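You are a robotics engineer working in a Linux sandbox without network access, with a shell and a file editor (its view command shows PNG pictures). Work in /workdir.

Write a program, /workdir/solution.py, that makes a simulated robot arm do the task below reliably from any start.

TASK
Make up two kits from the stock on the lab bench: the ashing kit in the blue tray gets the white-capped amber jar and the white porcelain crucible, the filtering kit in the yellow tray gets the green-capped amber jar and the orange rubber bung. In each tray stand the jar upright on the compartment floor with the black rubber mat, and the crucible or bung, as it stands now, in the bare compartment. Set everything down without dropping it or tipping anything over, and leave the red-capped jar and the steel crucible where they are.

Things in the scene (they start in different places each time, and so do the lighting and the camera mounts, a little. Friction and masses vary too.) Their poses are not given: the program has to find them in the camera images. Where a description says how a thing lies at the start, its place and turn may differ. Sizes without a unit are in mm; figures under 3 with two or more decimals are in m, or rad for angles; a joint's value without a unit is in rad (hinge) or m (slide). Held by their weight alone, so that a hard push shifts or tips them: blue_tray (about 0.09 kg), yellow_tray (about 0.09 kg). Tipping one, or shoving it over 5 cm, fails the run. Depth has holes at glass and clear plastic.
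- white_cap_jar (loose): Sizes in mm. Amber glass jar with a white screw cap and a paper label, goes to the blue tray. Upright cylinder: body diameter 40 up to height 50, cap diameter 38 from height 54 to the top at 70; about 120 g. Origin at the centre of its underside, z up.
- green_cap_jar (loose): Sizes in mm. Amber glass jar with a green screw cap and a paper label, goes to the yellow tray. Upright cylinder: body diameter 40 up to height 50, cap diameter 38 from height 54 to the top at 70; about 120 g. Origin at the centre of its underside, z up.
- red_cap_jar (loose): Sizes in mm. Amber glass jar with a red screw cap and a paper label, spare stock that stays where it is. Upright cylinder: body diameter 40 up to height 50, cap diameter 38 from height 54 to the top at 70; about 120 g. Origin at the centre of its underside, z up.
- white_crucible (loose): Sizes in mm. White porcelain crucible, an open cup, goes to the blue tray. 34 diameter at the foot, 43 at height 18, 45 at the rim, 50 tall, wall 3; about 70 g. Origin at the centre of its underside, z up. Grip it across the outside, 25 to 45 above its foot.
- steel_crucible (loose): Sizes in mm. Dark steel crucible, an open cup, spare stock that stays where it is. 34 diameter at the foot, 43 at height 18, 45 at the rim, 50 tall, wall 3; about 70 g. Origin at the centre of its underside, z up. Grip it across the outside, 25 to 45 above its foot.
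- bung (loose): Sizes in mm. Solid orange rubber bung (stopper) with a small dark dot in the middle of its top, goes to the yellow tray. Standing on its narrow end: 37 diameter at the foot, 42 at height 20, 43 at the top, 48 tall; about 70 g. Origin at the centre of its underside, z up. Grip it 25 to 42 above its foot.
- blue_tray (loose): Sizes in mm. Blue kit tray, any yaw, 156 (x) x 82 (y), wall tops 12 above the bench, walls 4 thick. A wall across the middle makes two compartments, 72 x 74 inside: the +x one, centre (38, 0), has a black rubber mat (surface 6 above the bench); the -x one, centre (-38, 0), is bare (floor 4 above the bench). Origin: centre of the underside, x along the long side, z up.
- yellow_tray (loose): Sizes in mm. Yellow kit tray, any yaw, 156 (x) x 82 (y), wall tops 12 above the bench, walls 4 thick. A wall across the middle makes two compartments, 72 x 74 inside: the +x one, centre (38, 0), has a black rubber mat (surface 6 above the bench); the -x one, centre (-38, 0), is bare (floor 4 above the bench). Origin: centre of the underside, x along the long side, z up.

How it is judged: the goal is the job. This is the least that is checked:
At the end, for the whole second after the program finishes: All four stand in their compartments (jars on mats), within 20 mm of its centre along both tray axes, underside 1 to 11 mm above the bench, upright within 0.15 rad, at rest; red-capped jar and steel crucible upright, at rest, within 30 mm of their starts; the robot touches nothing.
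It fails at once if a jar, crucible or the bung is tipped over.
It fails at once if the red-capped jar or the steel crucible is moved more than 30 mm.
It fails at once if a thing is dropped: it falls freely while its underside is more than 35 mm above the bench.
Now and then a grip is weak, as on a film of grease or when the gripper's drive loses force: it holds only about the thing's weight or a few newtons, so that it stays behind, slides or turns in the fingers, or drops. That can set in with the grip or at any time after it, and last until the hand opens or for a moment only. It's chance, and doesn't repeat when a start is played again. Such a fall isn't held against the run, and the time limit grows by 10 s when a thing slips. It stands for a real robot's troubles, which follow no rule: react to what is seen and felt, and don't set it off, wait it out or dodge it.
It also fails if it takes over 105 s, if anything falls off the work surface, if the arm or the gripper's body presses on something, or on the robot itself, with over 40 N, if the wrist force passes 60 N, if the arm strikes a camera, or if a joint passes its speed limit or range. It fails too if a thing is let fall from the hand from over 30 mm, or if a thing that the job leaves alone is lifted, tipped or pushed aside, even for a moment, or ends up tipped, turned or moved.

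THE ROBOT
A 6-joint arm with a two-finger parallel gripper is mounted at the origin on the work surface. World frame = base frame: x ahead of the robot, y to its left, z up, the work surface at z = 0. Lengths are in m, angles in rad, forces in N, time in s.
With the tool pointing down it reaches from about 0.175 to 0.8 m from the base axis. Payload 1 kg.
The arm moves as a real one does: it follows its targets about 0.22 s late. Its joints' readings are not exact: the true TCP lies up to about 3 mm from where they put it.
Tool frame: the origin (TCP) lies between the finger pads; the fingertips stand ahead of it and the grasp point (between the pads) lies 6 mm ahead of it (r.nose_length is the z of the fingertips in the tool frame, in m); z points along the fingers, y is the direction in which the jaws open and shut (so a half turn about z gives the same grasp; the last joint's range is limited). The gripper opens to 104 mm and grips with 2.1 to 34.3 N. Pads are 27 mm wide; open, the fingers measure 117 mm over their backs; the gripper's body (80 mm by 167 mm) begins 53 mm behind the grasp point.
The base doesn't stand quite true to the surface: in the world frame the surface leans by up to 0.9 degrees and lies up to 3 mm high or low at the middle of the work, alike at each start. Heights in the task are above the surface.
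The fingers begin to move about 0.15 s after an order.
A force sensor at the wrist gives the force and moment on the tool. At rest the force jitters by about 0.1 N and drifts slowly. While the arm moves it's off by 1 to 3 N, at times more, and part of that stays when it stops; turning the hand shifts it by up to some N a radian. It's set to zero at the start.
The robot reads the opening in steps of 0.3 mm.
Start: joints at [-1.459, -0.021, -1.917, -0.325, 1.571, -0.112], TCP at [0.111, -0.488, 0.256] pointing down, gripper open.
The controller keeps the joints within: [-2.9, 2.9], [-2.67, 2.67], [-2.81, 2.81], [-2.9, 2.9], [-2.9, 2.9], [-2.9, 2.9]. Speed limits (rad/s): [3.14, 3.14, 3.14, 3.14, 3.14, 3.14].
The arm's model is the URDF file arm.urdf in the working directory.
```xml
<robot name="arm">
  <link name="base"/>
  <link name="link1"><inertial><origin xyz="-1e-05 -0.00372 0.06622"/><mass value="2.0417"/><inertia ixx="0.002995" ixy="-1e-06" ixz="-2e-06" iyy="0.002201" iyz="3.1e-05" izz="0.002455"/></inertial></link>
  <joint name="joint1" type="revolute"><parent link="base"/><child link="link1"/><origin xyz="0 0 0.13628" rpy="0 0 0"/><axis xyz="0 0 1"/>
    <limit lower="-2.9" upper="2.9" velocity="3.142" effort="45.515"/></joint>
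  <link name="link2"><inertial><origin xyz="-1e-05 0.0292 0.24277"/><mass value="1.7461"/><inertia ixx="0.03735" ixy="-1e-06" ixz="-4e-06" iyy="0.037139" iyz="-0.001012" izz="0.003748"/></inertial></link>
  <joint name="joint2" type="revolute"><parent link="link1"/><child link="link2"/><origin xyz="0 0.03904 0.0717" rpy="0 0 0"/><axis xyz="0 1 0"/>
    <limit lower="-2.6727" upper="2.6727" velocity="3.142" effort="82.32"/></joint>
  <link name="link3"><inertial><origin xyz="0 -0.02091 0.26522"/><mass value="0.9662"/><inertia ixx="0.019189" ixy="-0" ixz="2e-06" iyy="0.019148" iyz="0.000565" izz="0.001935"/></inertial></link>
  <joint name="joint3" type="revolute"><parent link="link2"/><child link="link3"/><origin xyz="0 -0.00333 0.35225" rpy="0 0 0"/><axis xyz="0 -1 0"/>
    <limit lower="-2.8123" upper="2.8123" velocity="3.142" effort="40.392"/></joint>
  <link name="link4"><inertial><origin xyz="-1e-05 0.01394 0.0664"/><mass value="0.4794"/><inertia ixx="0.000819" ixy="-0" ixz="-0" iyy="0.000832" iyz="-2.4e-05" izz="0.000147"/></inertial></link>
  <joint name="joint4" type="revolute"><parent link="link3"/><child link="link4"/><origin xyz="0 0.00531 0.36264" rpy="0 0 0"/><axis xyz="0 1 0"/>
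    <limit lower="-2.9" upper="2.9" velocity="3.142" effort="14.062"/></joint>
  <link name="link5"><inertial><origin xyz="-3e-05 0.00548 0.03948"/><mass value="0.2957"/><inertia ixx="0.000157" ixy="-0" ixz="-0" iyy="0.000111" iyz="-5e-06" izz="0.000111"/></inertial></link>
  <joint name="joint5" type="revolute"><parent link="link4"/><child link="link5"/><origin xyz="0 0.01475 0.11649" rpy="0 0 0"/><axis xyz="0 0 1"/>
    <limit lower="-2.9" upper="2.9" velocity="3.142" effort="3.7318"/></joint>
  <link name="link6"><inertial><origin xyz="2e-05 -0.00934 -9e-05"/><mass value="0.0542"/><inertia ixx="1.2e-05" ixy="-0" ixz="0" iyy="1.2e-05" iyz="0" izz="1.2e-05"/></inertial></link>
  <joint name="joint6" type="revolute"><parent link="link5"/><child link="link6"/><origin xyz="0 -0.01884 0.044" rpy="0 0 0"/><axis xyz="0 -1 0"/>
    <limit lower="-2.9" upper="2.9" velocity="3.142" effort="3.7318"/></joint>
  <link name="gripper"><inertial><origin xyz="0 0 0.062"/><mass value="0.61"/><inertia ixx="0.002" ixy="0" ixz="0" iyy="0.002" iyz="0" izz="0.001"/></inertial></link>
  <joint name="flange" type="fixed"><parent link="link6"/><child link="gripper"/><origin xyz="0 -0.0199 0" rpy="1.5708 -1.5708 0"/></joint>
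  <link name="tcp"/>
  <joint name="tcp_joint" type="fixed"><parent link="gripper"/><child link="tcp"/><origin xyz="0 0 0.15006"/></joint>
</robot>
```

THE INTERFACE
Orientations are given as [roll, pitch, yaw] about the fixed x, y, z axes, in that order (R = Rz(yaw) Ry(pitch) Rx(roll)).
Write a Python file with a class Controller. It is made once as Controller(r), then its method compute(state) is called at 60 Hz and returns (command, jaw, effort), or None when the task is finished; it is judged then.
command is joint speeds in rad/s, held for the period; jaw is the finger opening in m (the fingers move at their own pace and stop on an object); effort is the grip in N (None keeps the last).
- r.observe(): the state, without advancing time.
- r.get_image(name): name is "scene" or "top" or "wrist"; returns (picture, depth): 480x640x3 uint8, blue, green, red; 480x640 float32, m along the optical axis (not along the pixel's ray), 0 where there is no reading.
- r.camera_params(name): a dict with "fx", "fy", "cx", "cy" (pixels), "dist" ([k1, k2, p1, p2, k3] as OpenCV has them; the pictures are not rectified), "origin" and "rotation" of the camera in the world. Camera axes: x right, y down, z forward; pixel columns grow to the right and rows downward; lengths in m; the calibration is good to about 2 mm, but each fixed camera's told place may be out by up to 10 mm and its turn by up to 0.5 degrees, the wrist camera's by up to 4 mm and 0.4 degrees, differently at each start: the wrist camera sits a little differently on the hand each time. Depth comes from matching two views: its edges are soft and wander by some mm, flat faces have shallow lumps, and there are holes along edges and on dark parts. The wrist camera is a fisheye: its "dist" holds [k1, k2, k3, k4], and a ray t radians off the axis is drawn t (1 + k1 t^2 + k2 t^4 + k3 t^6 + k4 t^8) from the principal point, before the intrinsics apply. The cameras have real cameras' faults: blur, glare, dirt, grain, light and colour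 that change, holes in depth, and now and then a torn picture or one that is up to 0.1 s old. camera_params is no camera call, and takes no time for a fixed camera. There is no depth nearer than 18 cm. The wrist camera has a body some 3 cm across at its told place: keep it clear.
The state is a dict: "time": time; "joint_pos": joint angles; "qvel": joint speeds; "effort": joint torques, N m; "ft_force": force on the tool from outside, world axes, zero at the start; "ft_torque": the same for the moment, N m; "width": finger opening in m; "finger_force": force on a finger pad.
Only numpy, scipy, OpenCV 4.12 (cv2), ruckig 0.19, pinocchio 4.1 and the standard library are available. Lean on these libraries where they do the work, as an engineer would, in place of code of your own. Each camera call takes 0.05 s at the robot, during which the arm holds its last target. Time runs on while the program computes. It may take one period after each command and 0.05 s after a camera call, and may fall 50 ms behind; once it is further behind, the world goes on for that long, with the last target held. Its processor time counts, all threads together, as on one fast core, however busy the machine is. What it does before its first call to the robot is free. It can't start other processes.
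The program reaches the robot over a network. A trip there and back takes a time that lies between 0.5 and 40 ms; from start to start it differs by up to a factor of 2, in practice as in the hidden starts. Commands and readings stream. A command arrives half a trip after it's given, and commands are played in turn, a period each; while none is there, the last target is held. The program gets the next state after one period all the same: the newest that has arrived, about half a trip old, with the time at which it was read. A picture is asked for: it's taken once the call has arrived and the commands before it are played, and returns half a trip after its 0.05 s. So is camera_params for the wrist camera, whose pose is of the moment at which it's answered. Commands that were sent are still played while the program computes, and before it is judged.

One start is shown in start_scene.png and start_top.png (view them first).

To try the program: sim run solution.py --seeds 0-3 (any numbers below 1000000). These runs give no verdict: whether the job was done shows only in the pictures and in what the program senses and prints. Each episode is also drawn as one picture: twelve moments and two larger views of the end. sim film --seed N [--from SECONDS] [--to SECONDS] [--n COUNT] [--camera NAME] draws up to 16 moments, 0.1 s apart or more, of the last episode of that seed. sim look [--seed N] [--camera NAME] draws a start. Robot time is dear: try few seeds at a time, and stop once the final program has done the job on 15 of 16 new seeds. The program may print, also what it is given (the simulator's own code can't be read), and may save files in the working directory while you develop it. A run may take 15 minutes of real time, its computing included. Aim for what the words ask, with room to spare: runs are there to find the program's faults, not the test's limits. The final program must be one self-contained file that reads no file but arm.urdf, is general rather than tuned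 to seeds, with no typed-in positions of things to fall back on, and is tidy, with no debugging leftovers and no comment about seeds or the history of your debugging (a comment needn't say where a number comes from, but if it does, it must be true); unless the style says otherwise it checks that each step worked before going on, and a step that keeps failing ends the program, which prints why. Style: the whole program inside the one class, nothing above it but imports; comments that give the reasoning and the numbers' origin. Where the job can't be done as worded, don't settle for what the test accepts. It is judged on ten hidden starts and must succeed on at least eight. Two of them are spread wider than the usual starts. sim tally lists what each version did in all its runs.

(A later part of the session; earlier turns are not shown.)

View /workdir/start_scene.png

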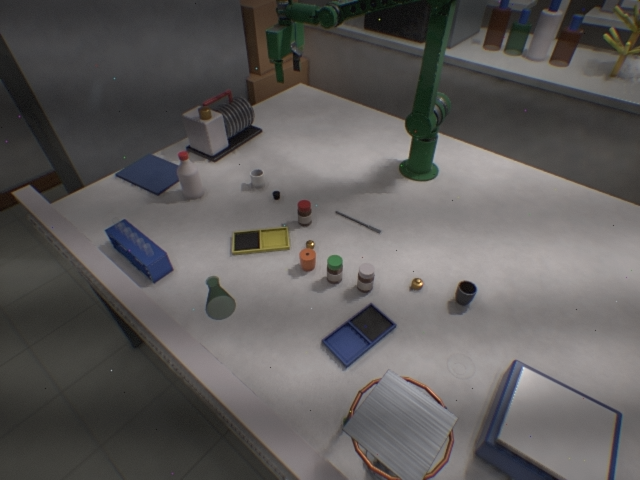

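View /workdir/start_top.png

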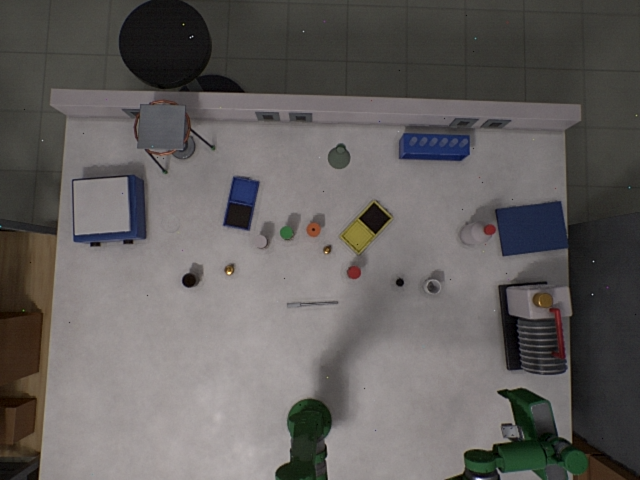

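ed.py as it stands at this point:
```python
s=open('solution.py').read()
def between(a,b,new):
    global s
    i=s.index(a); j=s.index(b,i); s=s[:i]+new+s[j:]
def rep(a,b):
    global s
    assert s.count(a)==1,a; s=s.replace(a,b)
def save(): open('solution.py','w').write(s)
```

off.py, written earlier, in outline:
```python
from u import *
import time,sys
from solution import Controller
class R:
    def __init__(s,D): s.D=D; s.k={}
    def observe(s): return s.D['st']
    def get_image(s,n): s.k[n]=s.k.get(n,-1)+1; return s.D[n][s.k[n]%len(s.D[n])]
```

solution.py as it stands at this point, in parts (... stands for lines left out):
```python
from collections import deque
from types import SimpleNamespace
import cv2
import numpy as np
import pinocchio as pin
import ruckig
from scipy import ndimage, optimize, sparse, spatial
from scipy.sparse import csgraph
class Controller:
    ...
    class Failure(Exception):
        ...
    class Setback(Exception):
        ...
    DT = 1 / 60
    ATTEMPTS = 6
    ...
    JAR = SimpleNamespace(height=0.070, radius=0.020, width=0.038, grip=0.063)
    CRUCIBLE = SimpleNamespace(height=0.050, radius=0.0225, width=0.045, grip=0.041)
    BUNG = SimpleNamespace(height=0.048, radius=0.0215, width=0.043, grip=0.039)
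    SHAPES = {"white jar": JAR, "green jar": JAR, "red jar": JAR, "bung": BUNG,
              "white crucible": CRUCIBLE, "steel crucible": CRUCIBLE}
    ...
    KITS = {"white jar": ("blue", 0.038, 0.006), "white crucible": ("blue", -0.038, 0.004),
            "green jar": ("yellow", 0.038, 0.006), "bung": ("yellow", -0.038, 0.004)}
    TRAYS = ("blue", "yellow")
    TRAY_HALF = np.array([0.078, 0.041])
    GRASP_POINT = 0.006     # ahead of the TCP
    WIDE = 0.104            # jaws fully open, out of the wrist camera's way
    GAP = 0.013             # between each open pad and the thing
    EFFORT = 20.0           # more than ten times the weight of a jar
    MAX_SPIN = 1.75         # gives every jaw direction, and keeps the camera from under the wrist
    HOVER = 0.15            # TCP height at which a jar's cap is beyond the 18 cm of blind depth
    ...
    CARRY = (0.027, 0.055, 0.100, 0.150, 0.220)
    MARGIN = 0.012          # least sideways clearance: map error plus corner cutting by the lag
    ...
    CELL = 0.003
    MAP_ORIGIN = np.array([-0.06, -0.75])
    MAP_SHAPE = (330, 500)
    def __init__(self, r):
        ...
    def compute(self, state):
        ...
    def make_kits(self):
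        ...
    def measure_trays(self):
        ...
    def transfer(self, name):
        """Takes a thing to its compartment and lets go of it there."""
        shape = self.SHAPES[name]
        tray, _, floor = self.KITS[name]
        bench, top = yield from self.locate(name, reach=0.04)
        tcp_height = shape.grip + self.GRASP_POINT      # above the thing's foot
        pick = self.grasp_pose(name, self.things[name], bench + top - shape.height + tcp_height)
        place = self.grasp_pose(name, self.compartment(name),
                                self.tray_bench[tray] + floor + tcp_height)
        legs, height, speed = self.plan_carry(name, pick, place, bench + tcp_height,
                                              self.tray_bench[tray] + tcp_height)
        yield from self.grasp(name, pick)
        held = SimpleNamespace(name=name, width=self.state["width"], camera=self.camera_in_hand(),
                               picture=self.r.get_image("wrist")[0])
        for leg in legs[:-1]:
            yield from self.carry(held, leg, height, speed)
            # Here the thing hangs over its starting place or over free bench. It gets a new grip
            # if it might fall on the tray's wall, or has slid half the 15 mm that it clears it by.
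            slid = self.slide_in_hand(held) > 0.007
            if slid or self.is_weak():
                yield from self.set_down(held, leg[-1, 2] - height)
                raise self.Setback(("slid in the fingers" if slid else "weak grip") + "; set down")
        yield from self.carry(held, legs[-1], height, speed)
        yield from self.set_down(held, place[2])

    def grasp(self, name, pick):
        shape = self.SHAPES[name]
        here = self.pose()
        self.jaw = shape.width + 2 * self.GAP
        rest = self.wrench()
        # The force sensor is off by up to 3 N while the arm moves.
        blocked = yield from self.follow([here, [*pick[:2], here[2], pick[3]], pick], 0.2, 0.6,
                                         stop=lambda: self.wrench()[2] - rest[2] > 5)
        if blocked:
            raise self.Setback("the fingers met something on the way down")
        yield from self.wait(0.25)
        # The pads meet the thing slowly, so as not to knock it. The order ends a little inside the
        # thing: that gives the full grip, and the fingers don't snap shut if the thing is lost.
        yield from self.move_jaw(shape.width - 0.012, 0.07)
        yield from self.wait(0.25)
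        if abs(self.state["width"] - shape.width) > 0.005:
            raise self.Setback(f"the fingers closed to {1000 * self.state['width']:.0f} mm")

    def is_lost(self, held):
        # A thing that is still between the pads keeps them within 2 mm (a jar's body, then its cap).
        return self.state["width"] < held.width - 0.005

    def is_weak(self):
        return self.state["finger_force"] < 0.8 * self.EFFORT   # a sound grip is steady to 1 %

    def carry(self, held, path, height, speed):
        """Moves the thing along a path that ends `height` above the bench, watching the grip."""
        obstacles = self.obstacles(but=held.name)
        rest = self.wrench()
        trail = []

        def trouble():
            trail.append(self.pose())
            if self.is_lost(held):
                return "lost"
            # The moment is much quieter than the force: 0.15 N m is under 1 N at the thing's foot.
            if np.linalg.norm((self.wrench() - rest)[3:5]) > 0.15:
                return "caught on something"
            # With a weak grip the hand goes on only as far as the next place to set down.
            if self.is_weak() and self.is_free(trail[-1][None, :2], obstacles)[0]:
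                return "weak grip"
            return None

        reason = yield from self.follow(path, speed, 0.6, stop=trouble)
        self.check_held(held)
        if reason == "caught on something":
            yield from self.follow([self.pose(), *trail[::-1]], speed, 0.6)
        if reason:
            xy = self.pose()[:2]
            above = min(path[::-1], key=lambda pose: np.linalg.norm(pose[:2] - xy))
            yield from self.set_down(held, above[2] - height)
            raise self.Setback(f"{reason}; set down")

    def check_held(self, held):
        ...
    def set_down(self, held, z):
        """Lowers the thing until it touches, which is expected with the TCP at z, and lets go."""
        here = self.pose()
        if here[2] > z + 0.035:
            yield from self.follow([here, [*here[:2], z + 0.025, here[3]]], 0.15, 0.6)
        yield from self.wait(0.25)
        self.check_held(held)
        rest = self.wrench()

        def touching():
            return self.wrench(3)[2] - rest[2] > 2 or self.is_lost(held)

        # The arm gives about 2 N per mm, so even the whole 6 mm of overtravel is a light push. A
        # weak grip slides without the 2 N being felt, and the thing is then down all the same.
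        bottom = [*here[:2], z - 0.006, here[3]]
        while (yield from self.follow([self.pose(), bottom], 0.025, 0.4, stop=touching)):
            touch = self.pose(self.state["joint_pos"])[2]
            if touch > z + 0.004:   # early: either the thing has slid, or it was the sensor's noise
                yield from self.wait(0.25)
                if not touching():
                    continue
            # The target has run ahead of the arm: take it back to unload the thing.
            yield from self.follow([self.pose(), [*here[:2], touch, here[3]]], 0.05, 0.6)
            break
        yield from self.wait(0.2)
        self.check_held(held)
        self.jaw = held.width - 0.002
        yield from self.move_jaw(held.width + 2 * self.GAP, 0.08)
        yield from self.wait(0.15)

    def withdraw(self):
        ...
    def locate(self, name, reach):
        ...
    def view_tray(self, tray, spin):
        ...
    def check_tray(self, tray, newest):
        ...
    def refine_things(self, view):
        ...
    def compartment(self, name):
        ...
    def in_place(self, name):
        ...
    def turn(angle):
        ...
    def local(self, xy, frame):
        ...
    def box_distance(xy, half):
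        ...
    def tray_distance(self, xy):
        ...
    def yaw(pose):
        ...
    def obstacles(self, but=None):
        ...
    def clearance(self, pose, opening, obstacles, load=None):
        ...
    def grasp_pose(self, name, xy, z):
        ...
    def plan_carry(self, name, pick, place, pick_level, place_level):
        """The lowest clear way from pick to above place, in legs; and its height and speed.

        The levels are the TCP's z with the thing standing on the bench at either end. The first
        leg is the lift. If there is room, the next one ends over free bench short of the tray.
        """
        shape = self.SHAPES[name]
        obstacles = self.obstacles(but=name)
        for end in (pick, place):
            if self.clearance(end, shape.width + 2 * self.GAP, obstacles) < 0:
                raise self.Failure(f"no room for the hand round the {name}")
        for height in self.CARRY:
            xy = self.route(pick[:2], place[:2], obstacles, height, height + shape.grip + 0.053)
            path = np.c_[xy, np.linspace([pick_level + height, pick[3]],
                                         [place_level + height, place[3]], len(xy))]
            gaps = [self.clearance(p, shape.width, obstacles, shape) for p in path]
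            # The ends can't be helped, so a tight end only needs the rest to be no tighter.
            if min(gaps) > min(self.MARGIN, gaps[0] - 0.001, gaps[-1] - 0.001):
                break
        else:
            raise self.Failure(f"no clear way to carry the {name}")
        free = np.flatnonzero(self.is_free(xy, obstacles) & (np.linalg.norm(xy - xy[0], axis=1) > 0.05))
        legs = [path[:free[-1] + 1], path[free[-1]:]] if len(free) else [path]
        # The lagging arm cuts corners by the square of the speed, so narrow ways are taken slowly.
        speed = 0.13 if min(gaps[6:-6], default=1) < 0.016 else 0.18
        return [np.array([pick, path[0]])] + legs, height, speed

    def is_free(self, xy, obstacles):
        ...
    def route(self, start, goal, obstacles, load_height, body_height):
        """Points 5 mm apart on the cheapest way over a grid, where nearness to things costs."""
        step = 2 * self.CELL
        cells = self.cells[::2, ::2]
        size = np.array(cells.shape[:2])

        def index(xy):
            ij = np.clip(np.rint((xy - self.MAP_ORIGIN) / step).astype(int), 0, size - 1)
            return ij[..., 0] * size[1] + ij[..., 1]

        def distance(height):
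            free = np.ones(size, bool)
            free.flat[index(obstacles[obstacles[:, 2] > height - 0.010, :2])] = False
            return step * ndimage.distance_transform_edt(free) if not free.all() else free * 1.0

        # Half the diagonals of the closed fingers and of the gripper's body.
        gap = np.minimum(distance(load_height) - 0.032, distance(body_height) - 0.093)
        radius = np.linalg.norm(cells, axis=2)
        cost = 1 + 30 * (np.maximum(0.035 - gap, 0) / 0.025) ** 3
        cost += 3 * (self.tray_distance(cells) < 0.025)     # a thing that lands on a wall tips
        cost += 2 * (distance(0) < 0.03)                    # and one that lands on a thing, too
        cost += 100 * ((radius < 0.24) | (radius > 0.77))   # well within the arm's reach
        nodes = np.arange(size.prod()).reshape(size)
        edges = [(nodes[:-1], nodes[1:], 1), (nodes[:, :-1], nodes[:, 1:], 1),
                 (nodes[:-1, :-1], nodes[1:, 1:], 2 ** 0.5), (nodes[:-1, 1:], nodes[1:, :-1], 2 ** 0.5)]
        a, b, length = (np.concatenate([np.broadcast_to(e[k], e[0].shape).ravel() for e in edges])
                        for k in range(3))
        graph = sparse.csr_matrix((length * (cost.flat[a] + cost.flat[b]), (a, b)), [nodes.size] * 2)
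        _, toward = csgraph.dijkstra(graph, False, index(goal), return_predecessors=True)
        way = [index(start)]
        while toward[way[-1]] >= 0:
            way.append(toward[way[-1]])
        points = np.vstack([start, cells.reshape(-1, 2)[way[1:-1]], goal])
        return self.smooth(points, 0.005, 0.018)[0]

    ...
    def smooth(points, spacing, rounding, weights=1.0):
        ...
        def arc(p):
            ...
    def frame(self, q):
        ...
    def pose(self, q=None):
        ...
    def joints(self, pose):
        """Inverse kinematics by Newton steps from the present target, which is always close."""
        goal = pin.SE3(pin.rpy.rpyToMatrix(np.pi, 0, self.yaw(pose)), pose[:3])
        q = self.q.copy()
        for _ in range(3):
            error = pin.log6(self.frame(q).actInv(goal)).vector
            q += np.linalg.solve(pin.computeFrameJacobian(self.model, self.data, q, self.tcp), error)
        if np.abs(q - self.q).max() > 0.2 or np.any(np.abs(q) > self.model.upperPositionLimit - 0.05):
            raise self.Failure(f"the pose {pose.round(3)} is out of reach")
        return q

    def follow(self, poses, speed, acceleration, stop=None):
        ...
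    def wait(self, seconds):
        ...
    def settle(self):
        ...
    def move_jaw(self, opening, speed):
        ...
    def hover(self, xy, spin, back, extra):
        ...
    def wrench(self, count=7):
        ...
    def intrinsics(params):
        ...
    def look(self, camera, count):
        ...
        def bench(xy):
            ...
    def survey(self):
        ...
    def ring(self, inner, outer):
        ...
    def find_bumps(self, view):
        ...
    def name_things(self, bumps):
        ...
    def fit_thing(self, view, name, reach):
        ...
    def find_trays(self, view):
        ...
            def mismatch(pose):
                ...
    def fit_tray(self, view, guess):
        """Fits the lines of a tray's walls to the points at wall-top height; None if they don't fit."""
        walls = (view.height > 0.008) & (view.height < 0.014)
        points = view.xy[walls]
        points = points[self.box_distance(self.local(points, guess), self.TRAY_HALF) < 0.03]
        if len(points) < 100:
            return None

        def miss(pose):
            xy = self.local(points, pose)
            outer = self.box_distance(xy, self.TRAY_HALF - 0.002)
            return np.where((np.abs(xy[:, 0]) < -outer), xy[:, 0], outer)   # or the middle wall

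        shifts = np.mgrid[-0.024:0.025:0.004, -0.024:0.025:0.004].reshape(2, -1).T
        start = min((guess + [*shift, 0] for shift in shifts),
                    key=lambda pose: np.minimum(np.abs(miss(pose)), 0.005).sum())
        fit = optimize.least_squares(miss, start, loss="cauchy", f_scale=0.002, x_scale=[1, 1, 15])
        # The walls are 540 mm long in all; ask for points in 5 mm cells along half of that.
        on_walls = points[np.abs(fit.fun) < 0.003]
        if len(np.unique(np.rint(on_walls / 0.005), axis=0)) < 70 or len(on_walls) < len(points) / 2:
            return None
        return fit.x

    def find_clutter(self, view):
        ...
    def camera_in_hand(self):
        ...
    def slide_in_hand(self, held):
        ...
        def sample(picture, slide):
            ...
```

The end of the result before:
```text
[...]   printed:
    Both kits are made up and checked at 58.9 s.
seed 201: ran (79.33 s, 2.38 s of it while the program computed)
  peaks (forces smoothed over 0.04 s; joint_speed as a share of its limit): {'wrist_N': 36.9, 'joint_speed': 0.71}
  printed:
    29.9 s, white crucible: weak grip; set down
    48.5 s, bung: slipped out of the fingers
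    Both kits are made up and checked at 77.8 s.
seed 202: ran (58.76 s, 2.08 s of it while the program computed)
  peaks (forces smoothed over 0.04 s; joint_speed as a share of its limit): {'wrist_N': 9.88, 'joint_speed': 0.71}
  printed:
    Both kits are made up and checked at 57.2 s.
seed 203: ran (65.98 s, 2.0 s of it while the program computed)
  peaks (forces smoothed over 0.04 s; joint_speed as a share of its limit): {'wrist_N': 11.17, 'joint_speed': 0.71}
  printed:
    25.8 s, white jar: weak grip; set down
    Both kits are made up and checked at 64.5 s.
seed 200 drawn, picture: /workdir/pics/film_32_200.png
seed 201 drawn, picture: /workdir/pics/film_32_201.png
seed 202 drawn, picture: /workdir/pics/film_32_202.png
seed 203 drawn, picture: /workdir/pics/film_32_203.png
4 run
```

```bash
cd /workdir; sim film --seed 201 --from 46.9 --to 49.2 --n 16 --camera wrist; sim film --seed 201 --from 26.4 --to 30.2 --n 16 --camera wrist
```

View /workdir/pics/part_2_201.png

View /workdir/pics/part_3_201.png

View /workdir/pics/film_32_201.png

```text
picture: /workdir/pics/part_2_201.png
picture: /workdir/pics/part_3_201.png
```

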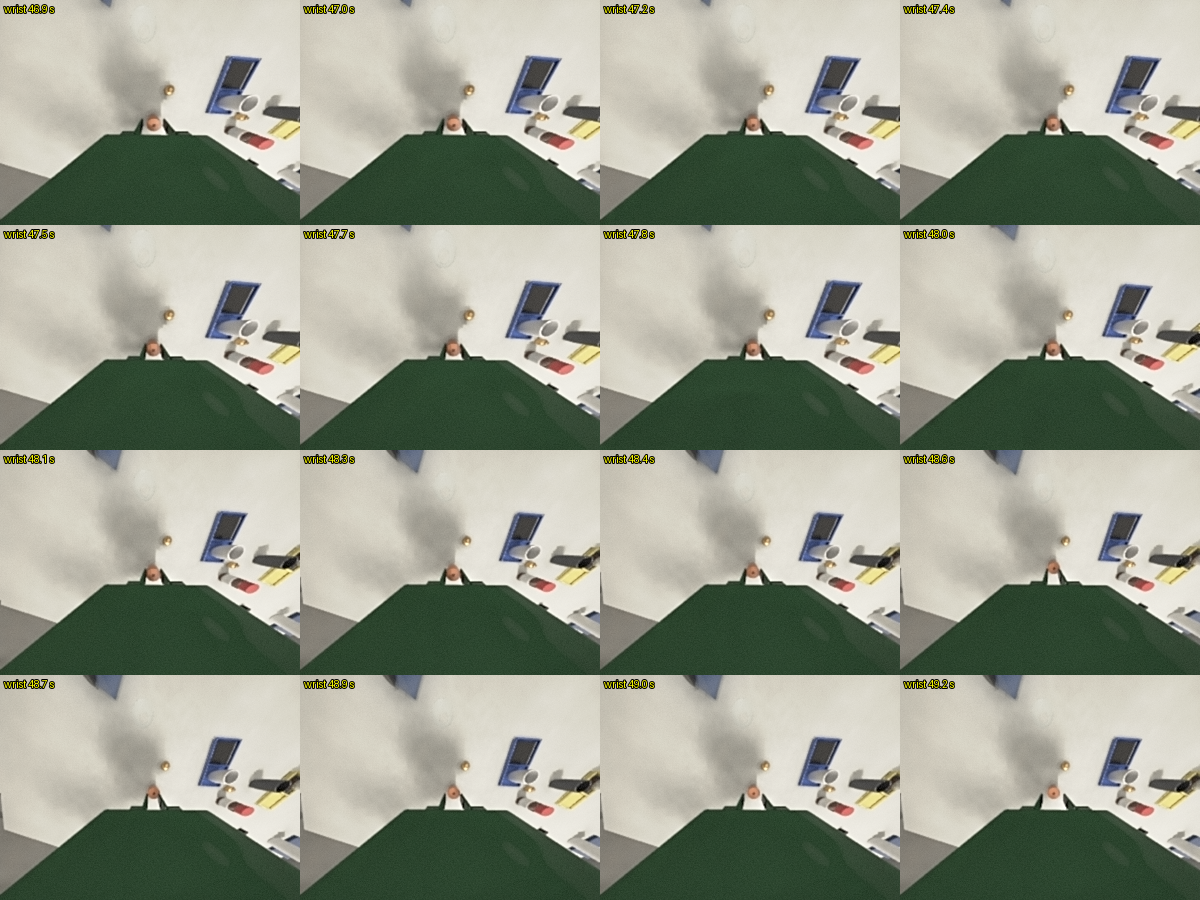

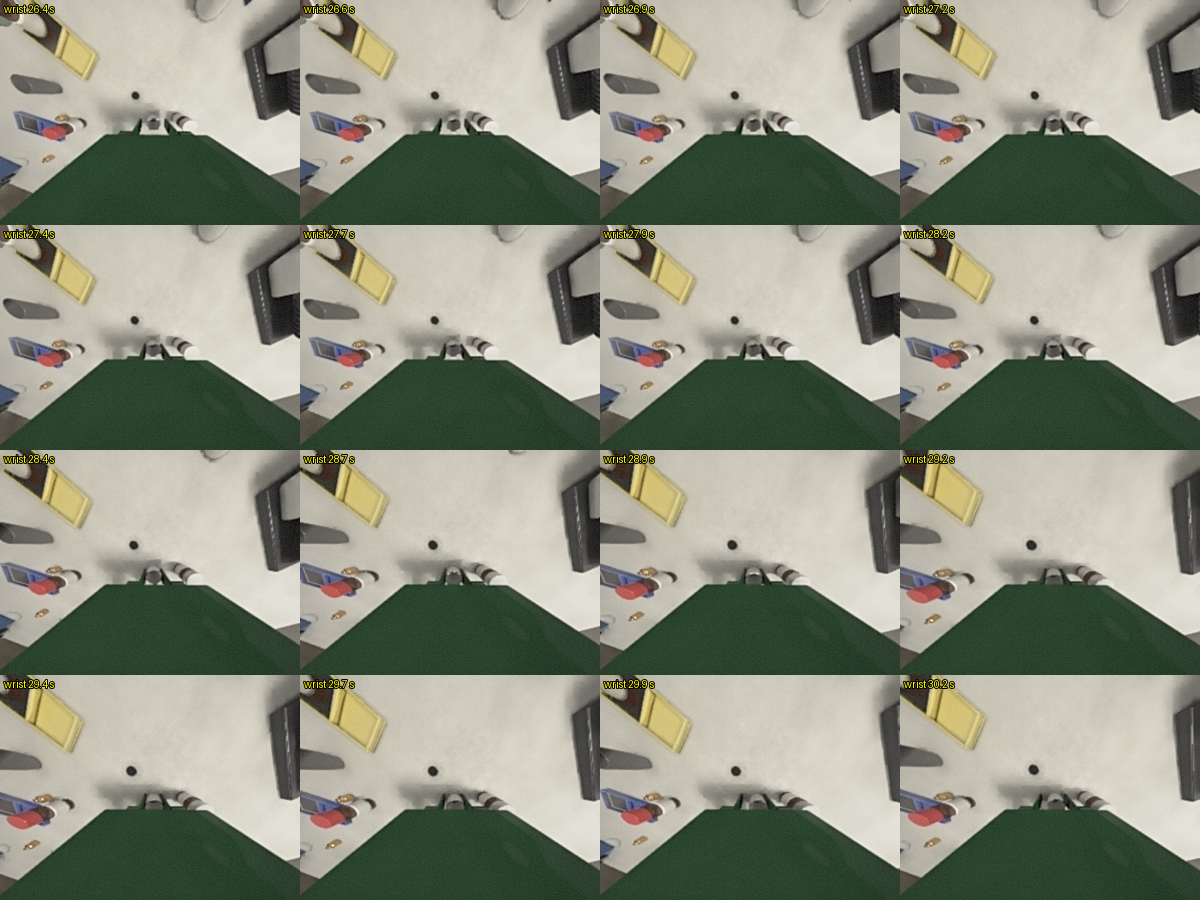

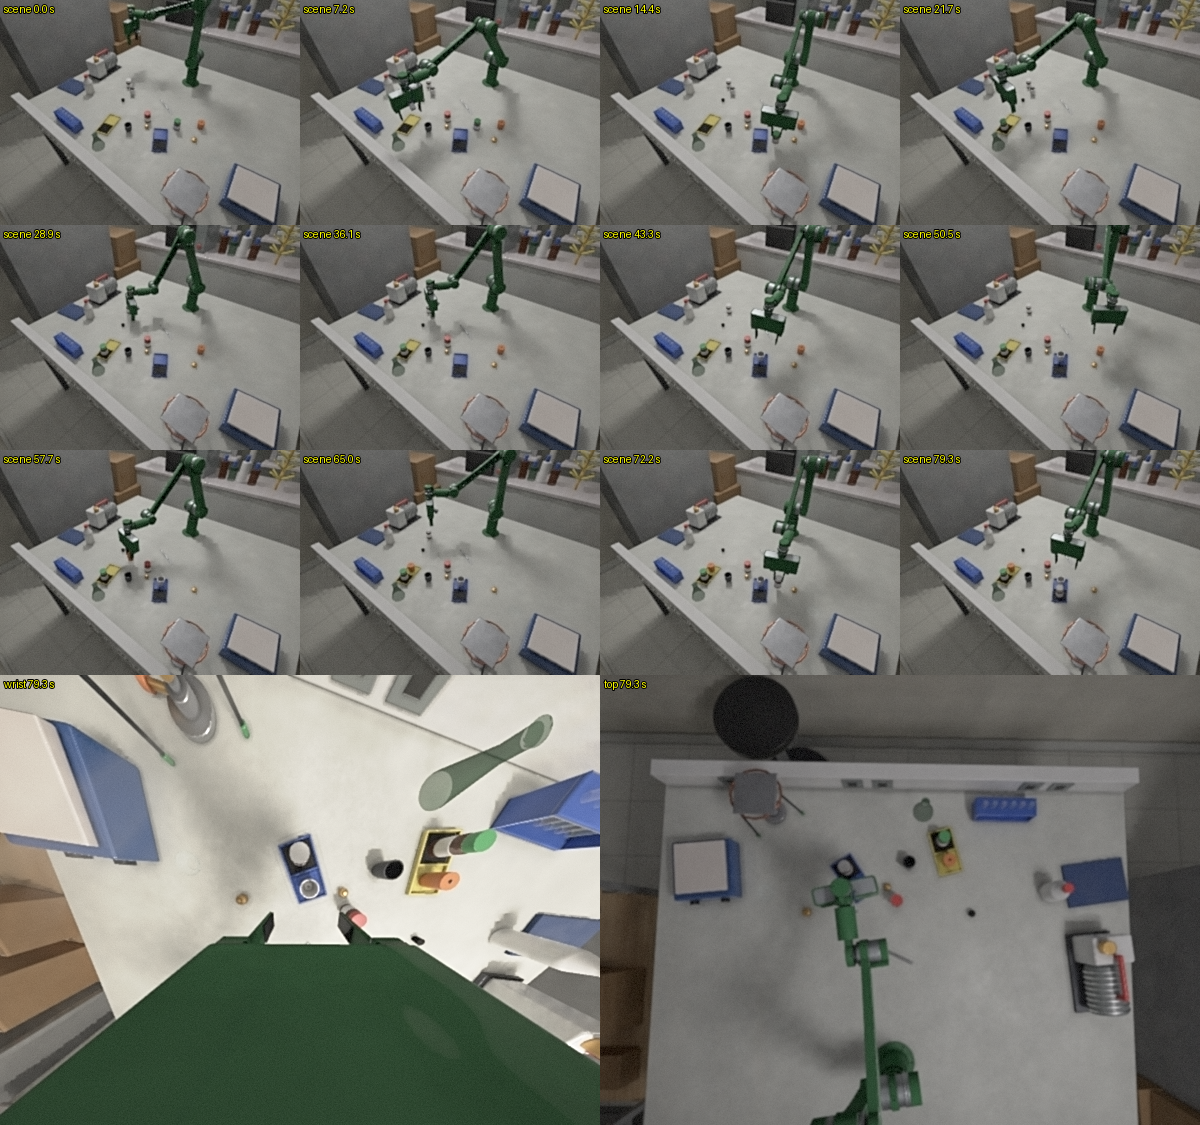

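```bash
cd /workdir; cat > ed7.py <<'E'
from ed import *
rep('''        legs, height, speed = self.plan_carry(name, pick, place, bench + tcp_height,
                                              self.tray_bench[tray] + tcp_height)''','''        legs, speed = self.plan_carry(name, pick, place, bench + tcp_height,
                                      self.tray_bench[tray] + tcp_height)''')
rep("self.carry(held, leg, height, speed)","self.carry(held, leg, speed)")
rep("self.carry(held, legs[-1], height, speed)","self.carry(held, legs[-1], speed)")
rep("leg[-1, 2] - height)","leg[-1, 4])")
rep('''    def carry(self, held, path, height, speed):
        """Moves the thing along a path that ends `height` above the bench, watching the grip."""''','''    def carry(self, held, leg, speed):
        """Moves the thing along one leg of its way, watching the grip."""''')
rep("self.follow(path, speed, 0.6, stop=trouble)","self.follow(leg[:, :4], speed, 0.6, stop=trouble)")
between("            xy = self.pose()[:2]\n            above","            raise self.Setback(f\"{reason}",'''            here = np.linalg.norm(leg[:, :2] - self.pose()[:2], axis=1).argmin()
            yield from self.set_down(held, leg[here, 4])
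''')
between('''        """The lowest clear way from pick''','''        shape = self.SHAPES[name]
        obstacles = self.obstacles(but=name)
        for end''','''        """The lowest clear way from pick to above place, in legs, and the speed for it.

        A level is the TCP's z with the thing standing on the bench. A leg's rows are a pose and
        the level below it. The first leg is the lift. If there is room, the next one ends over
        free bench short of the tray.
        """
''')
rep('''        legs = [path[:free[-1] + 1]''','''        path = np.c_[path, path[:, 2] - height]
        lift = np.array([[*pick, pick[2]], [*path[0, :4], pick[2]]])
        legs = [path[:free[-1] + 1]''')
rep("return [np.array([pick, path[0]])] + legs, height, speed","return [lift] + legs, speed")
rep("The arm gives about 2 N per mm,","The arm gives a few N per mm,")
rep('''        # The walls are 540 mm long in all; ask for points in 5 mm cells along half of that.''','''        # The walls are 540 mm long in all, so they pass through well over 100 cells of 5 mm.''')
save()
E
python3 ed7.py; sed -i 's/legs,hh,sp/legs,sp/g' off.py mkdev.py
cat > st.py <<'E'
from off import *
rng=np.random.default_rng(0); from collections import Counter; C=Counter()
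F=sorted(glob.glob('d/g_*'))
for f in F[:7]:
    c=Controller(R(pickle.load(open(f,'rb')))); c.survey(); T0=dict(c.things)
    for k in range(25):
        c.things=dict(T0); n=list(c.KITS)[k%4]; ob=c.obstacles(n)
        while 1:
            r,a=rng.uniform(.28,.76),rng.uniform(-1.05,1.05); xy=r*np.array([np.cos(a),np.sin(a)])
            d=np.linalg.norm(ob[:,:2]-xy,axis=1)
            if d.min()>.045 and d[ob[:,2]>.085].min()>.06 and c.tray_distance(xy)>.04 and (k%2 or d[ob[:,2]>.085].min()<.085): break
        c.things[n]=xy; z=c.SHAPES[n].grip+.006
        a=c.grasp_pose(n,xy,z); b=c.grasp_pose(n,c.compartment(n),z+.005)
        try:
            legs,sp=c.plan_carry(n,a,b,z,z); h=round(legs[1][0,2]-z,3); C[h]+=1
            assert all(abs(l[:,4]-z).max()<1e-6 for l in legs)
            c.q=c.state['joint_pos'].copy(); N=0
            for g in (lambda:c.follow([c.pose(),a+[0,0,.1,0],a],.4,1),*[lambda l=l:c.follow(l[:,:4],sp,.6) for l in legs]): N+=len(list(g()))
            if h>.03: print(n,xy.round(2),h)
        except c.Failure as e: C[str(e)[:10]]+=1; print(e,xy.round(2))
print(C)
E
OMP_NUM_THREADS=1 python3 st.py
```

```text
the pose [ 0.286 -0.074  0.057  0.   ] is out of reach [ 0.29 -0.07]
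bung [ 0.48 -0.54] 0.1
green jar [ 0.47 -0.58] 0.055
the pose [ 0.271 -0.09   0.078  0.   ] is out of reach [ 0.27 -0.09]
the pose [0.224 0.186 0.068 0.   ] is out of reach [0.22 0.19]
the pose [0.275 0.09  0.073 0.   ] is out of reach [0.28 0.09]
the pose [0.183 0.234 0.051 0.   ] is out of reach [0.18 0.23]
the pose [0.287 0.047 0.071 0.   ] is out of reach [0.29 0.05]
the pose [0.189 0.23  0.048 0.   ] is out of reach [0.19 0.23]
Counter({np.float64(0.027): 173, 'the pose [': 7, np.float64(0.1): 1, np.float64(0.055): 1})
```

```bash
cd /workdir; cat > ed8.py <<'E'
from ed import *
rep('''        cost += 100 * ((radius < 0.24) | (radius > 0.77))   # well within the arm's reach
''','''        cost += 100 * ((radius < 0.31) | (radius > 0.77))   # this low, the elbow's limit is at 0.28
''')
rep("upperPositionLimit - 0.05","upperPositionLimit - 0.01")
save()
E
python3 ed8.py; sed -i 's/uniform(.28,.76)/uniform(.29,.78)/; s/F\[:7\]/F[7:]/' st.py; OMP_NUM_THREADS=1 python3 st.py; python3 -c "
from off import *
c=Controller(R(pickle.load(open(sorted(glob.glob('d/g_*'))[0],'rb')))); c.q=c.state['joint_pos'].copy()
try: list(c.follow([c.pose(),[.4,0,.07,0],[.2,0,.07,0]],.2,1))
except c.Failure as e: print(e,c.q)"; sim run solution.py --seeds 300-303
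```

```text
green jar [ 0.45 -0.49] 0.055
Counter({np.float64(0.027): 174, np.float64(0.055): 1})
the pose [0.276 0.    0.07  0.   ] is out of reach [-0.20105554 -0.33095586 -2.79402032 -0.89226887  1.57079273 -0.20105921]
seed 300: ran (73.33 s, 2.62 s of it while the program computed)
  peaks (forces smoothed over 0.04 s; joint_speed as a share of its limit): {'wrist_N': 10.25, 'joint_speed': 0.7}
  printed:
    13.4 s, white crucible: slipped out of the fingers
    45.1 s, bung: weak grip; set down
    Both kits are made up and checked at 71.8 s.
seed 301: ran (60.51 s, 2.33 s of it while the program computed)
  peaks (forces smoothed over 0.04 s; joint_speed as a share of its limit): {'wrist_N': 11.9, 'joint_speed': 0.7}
  printed:
    36.0 s, white jar: weak grip; set down
    Both kits are made up and checked at 59.0 s.
seed 302: ran (56.13 s, 2.42 s of it while the program computed)
  peaks (forces smoothed over 0.04 s; joint_speed as a share of its limit): {'wrist_N': 11.17, 'joint_speed': 0.7}
  printed:
    Both kits are made up and checked at 54.6 s.
seed 303: ran (59.63 s, 2.45 s of it while the program computed)
  peaks (forces smoothed over 0.04 s; joint_speed as a share of its limit): {'wrist_N': 12.43, 'joint_speed': 0.71}
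  printed:
    Both kits are made up and checked at 58.1 s.
seed 300 drawn, picture: /workdir/pics/film_36_300.png
seed 301 drawn, picture: /workdir/pics/film_36_301.png
seed 302 drawn, picture: /workdir/pics/film_36_302.png
seed 303 drawn, picture: /workdir/pics/film_36_303.png
4 run
```

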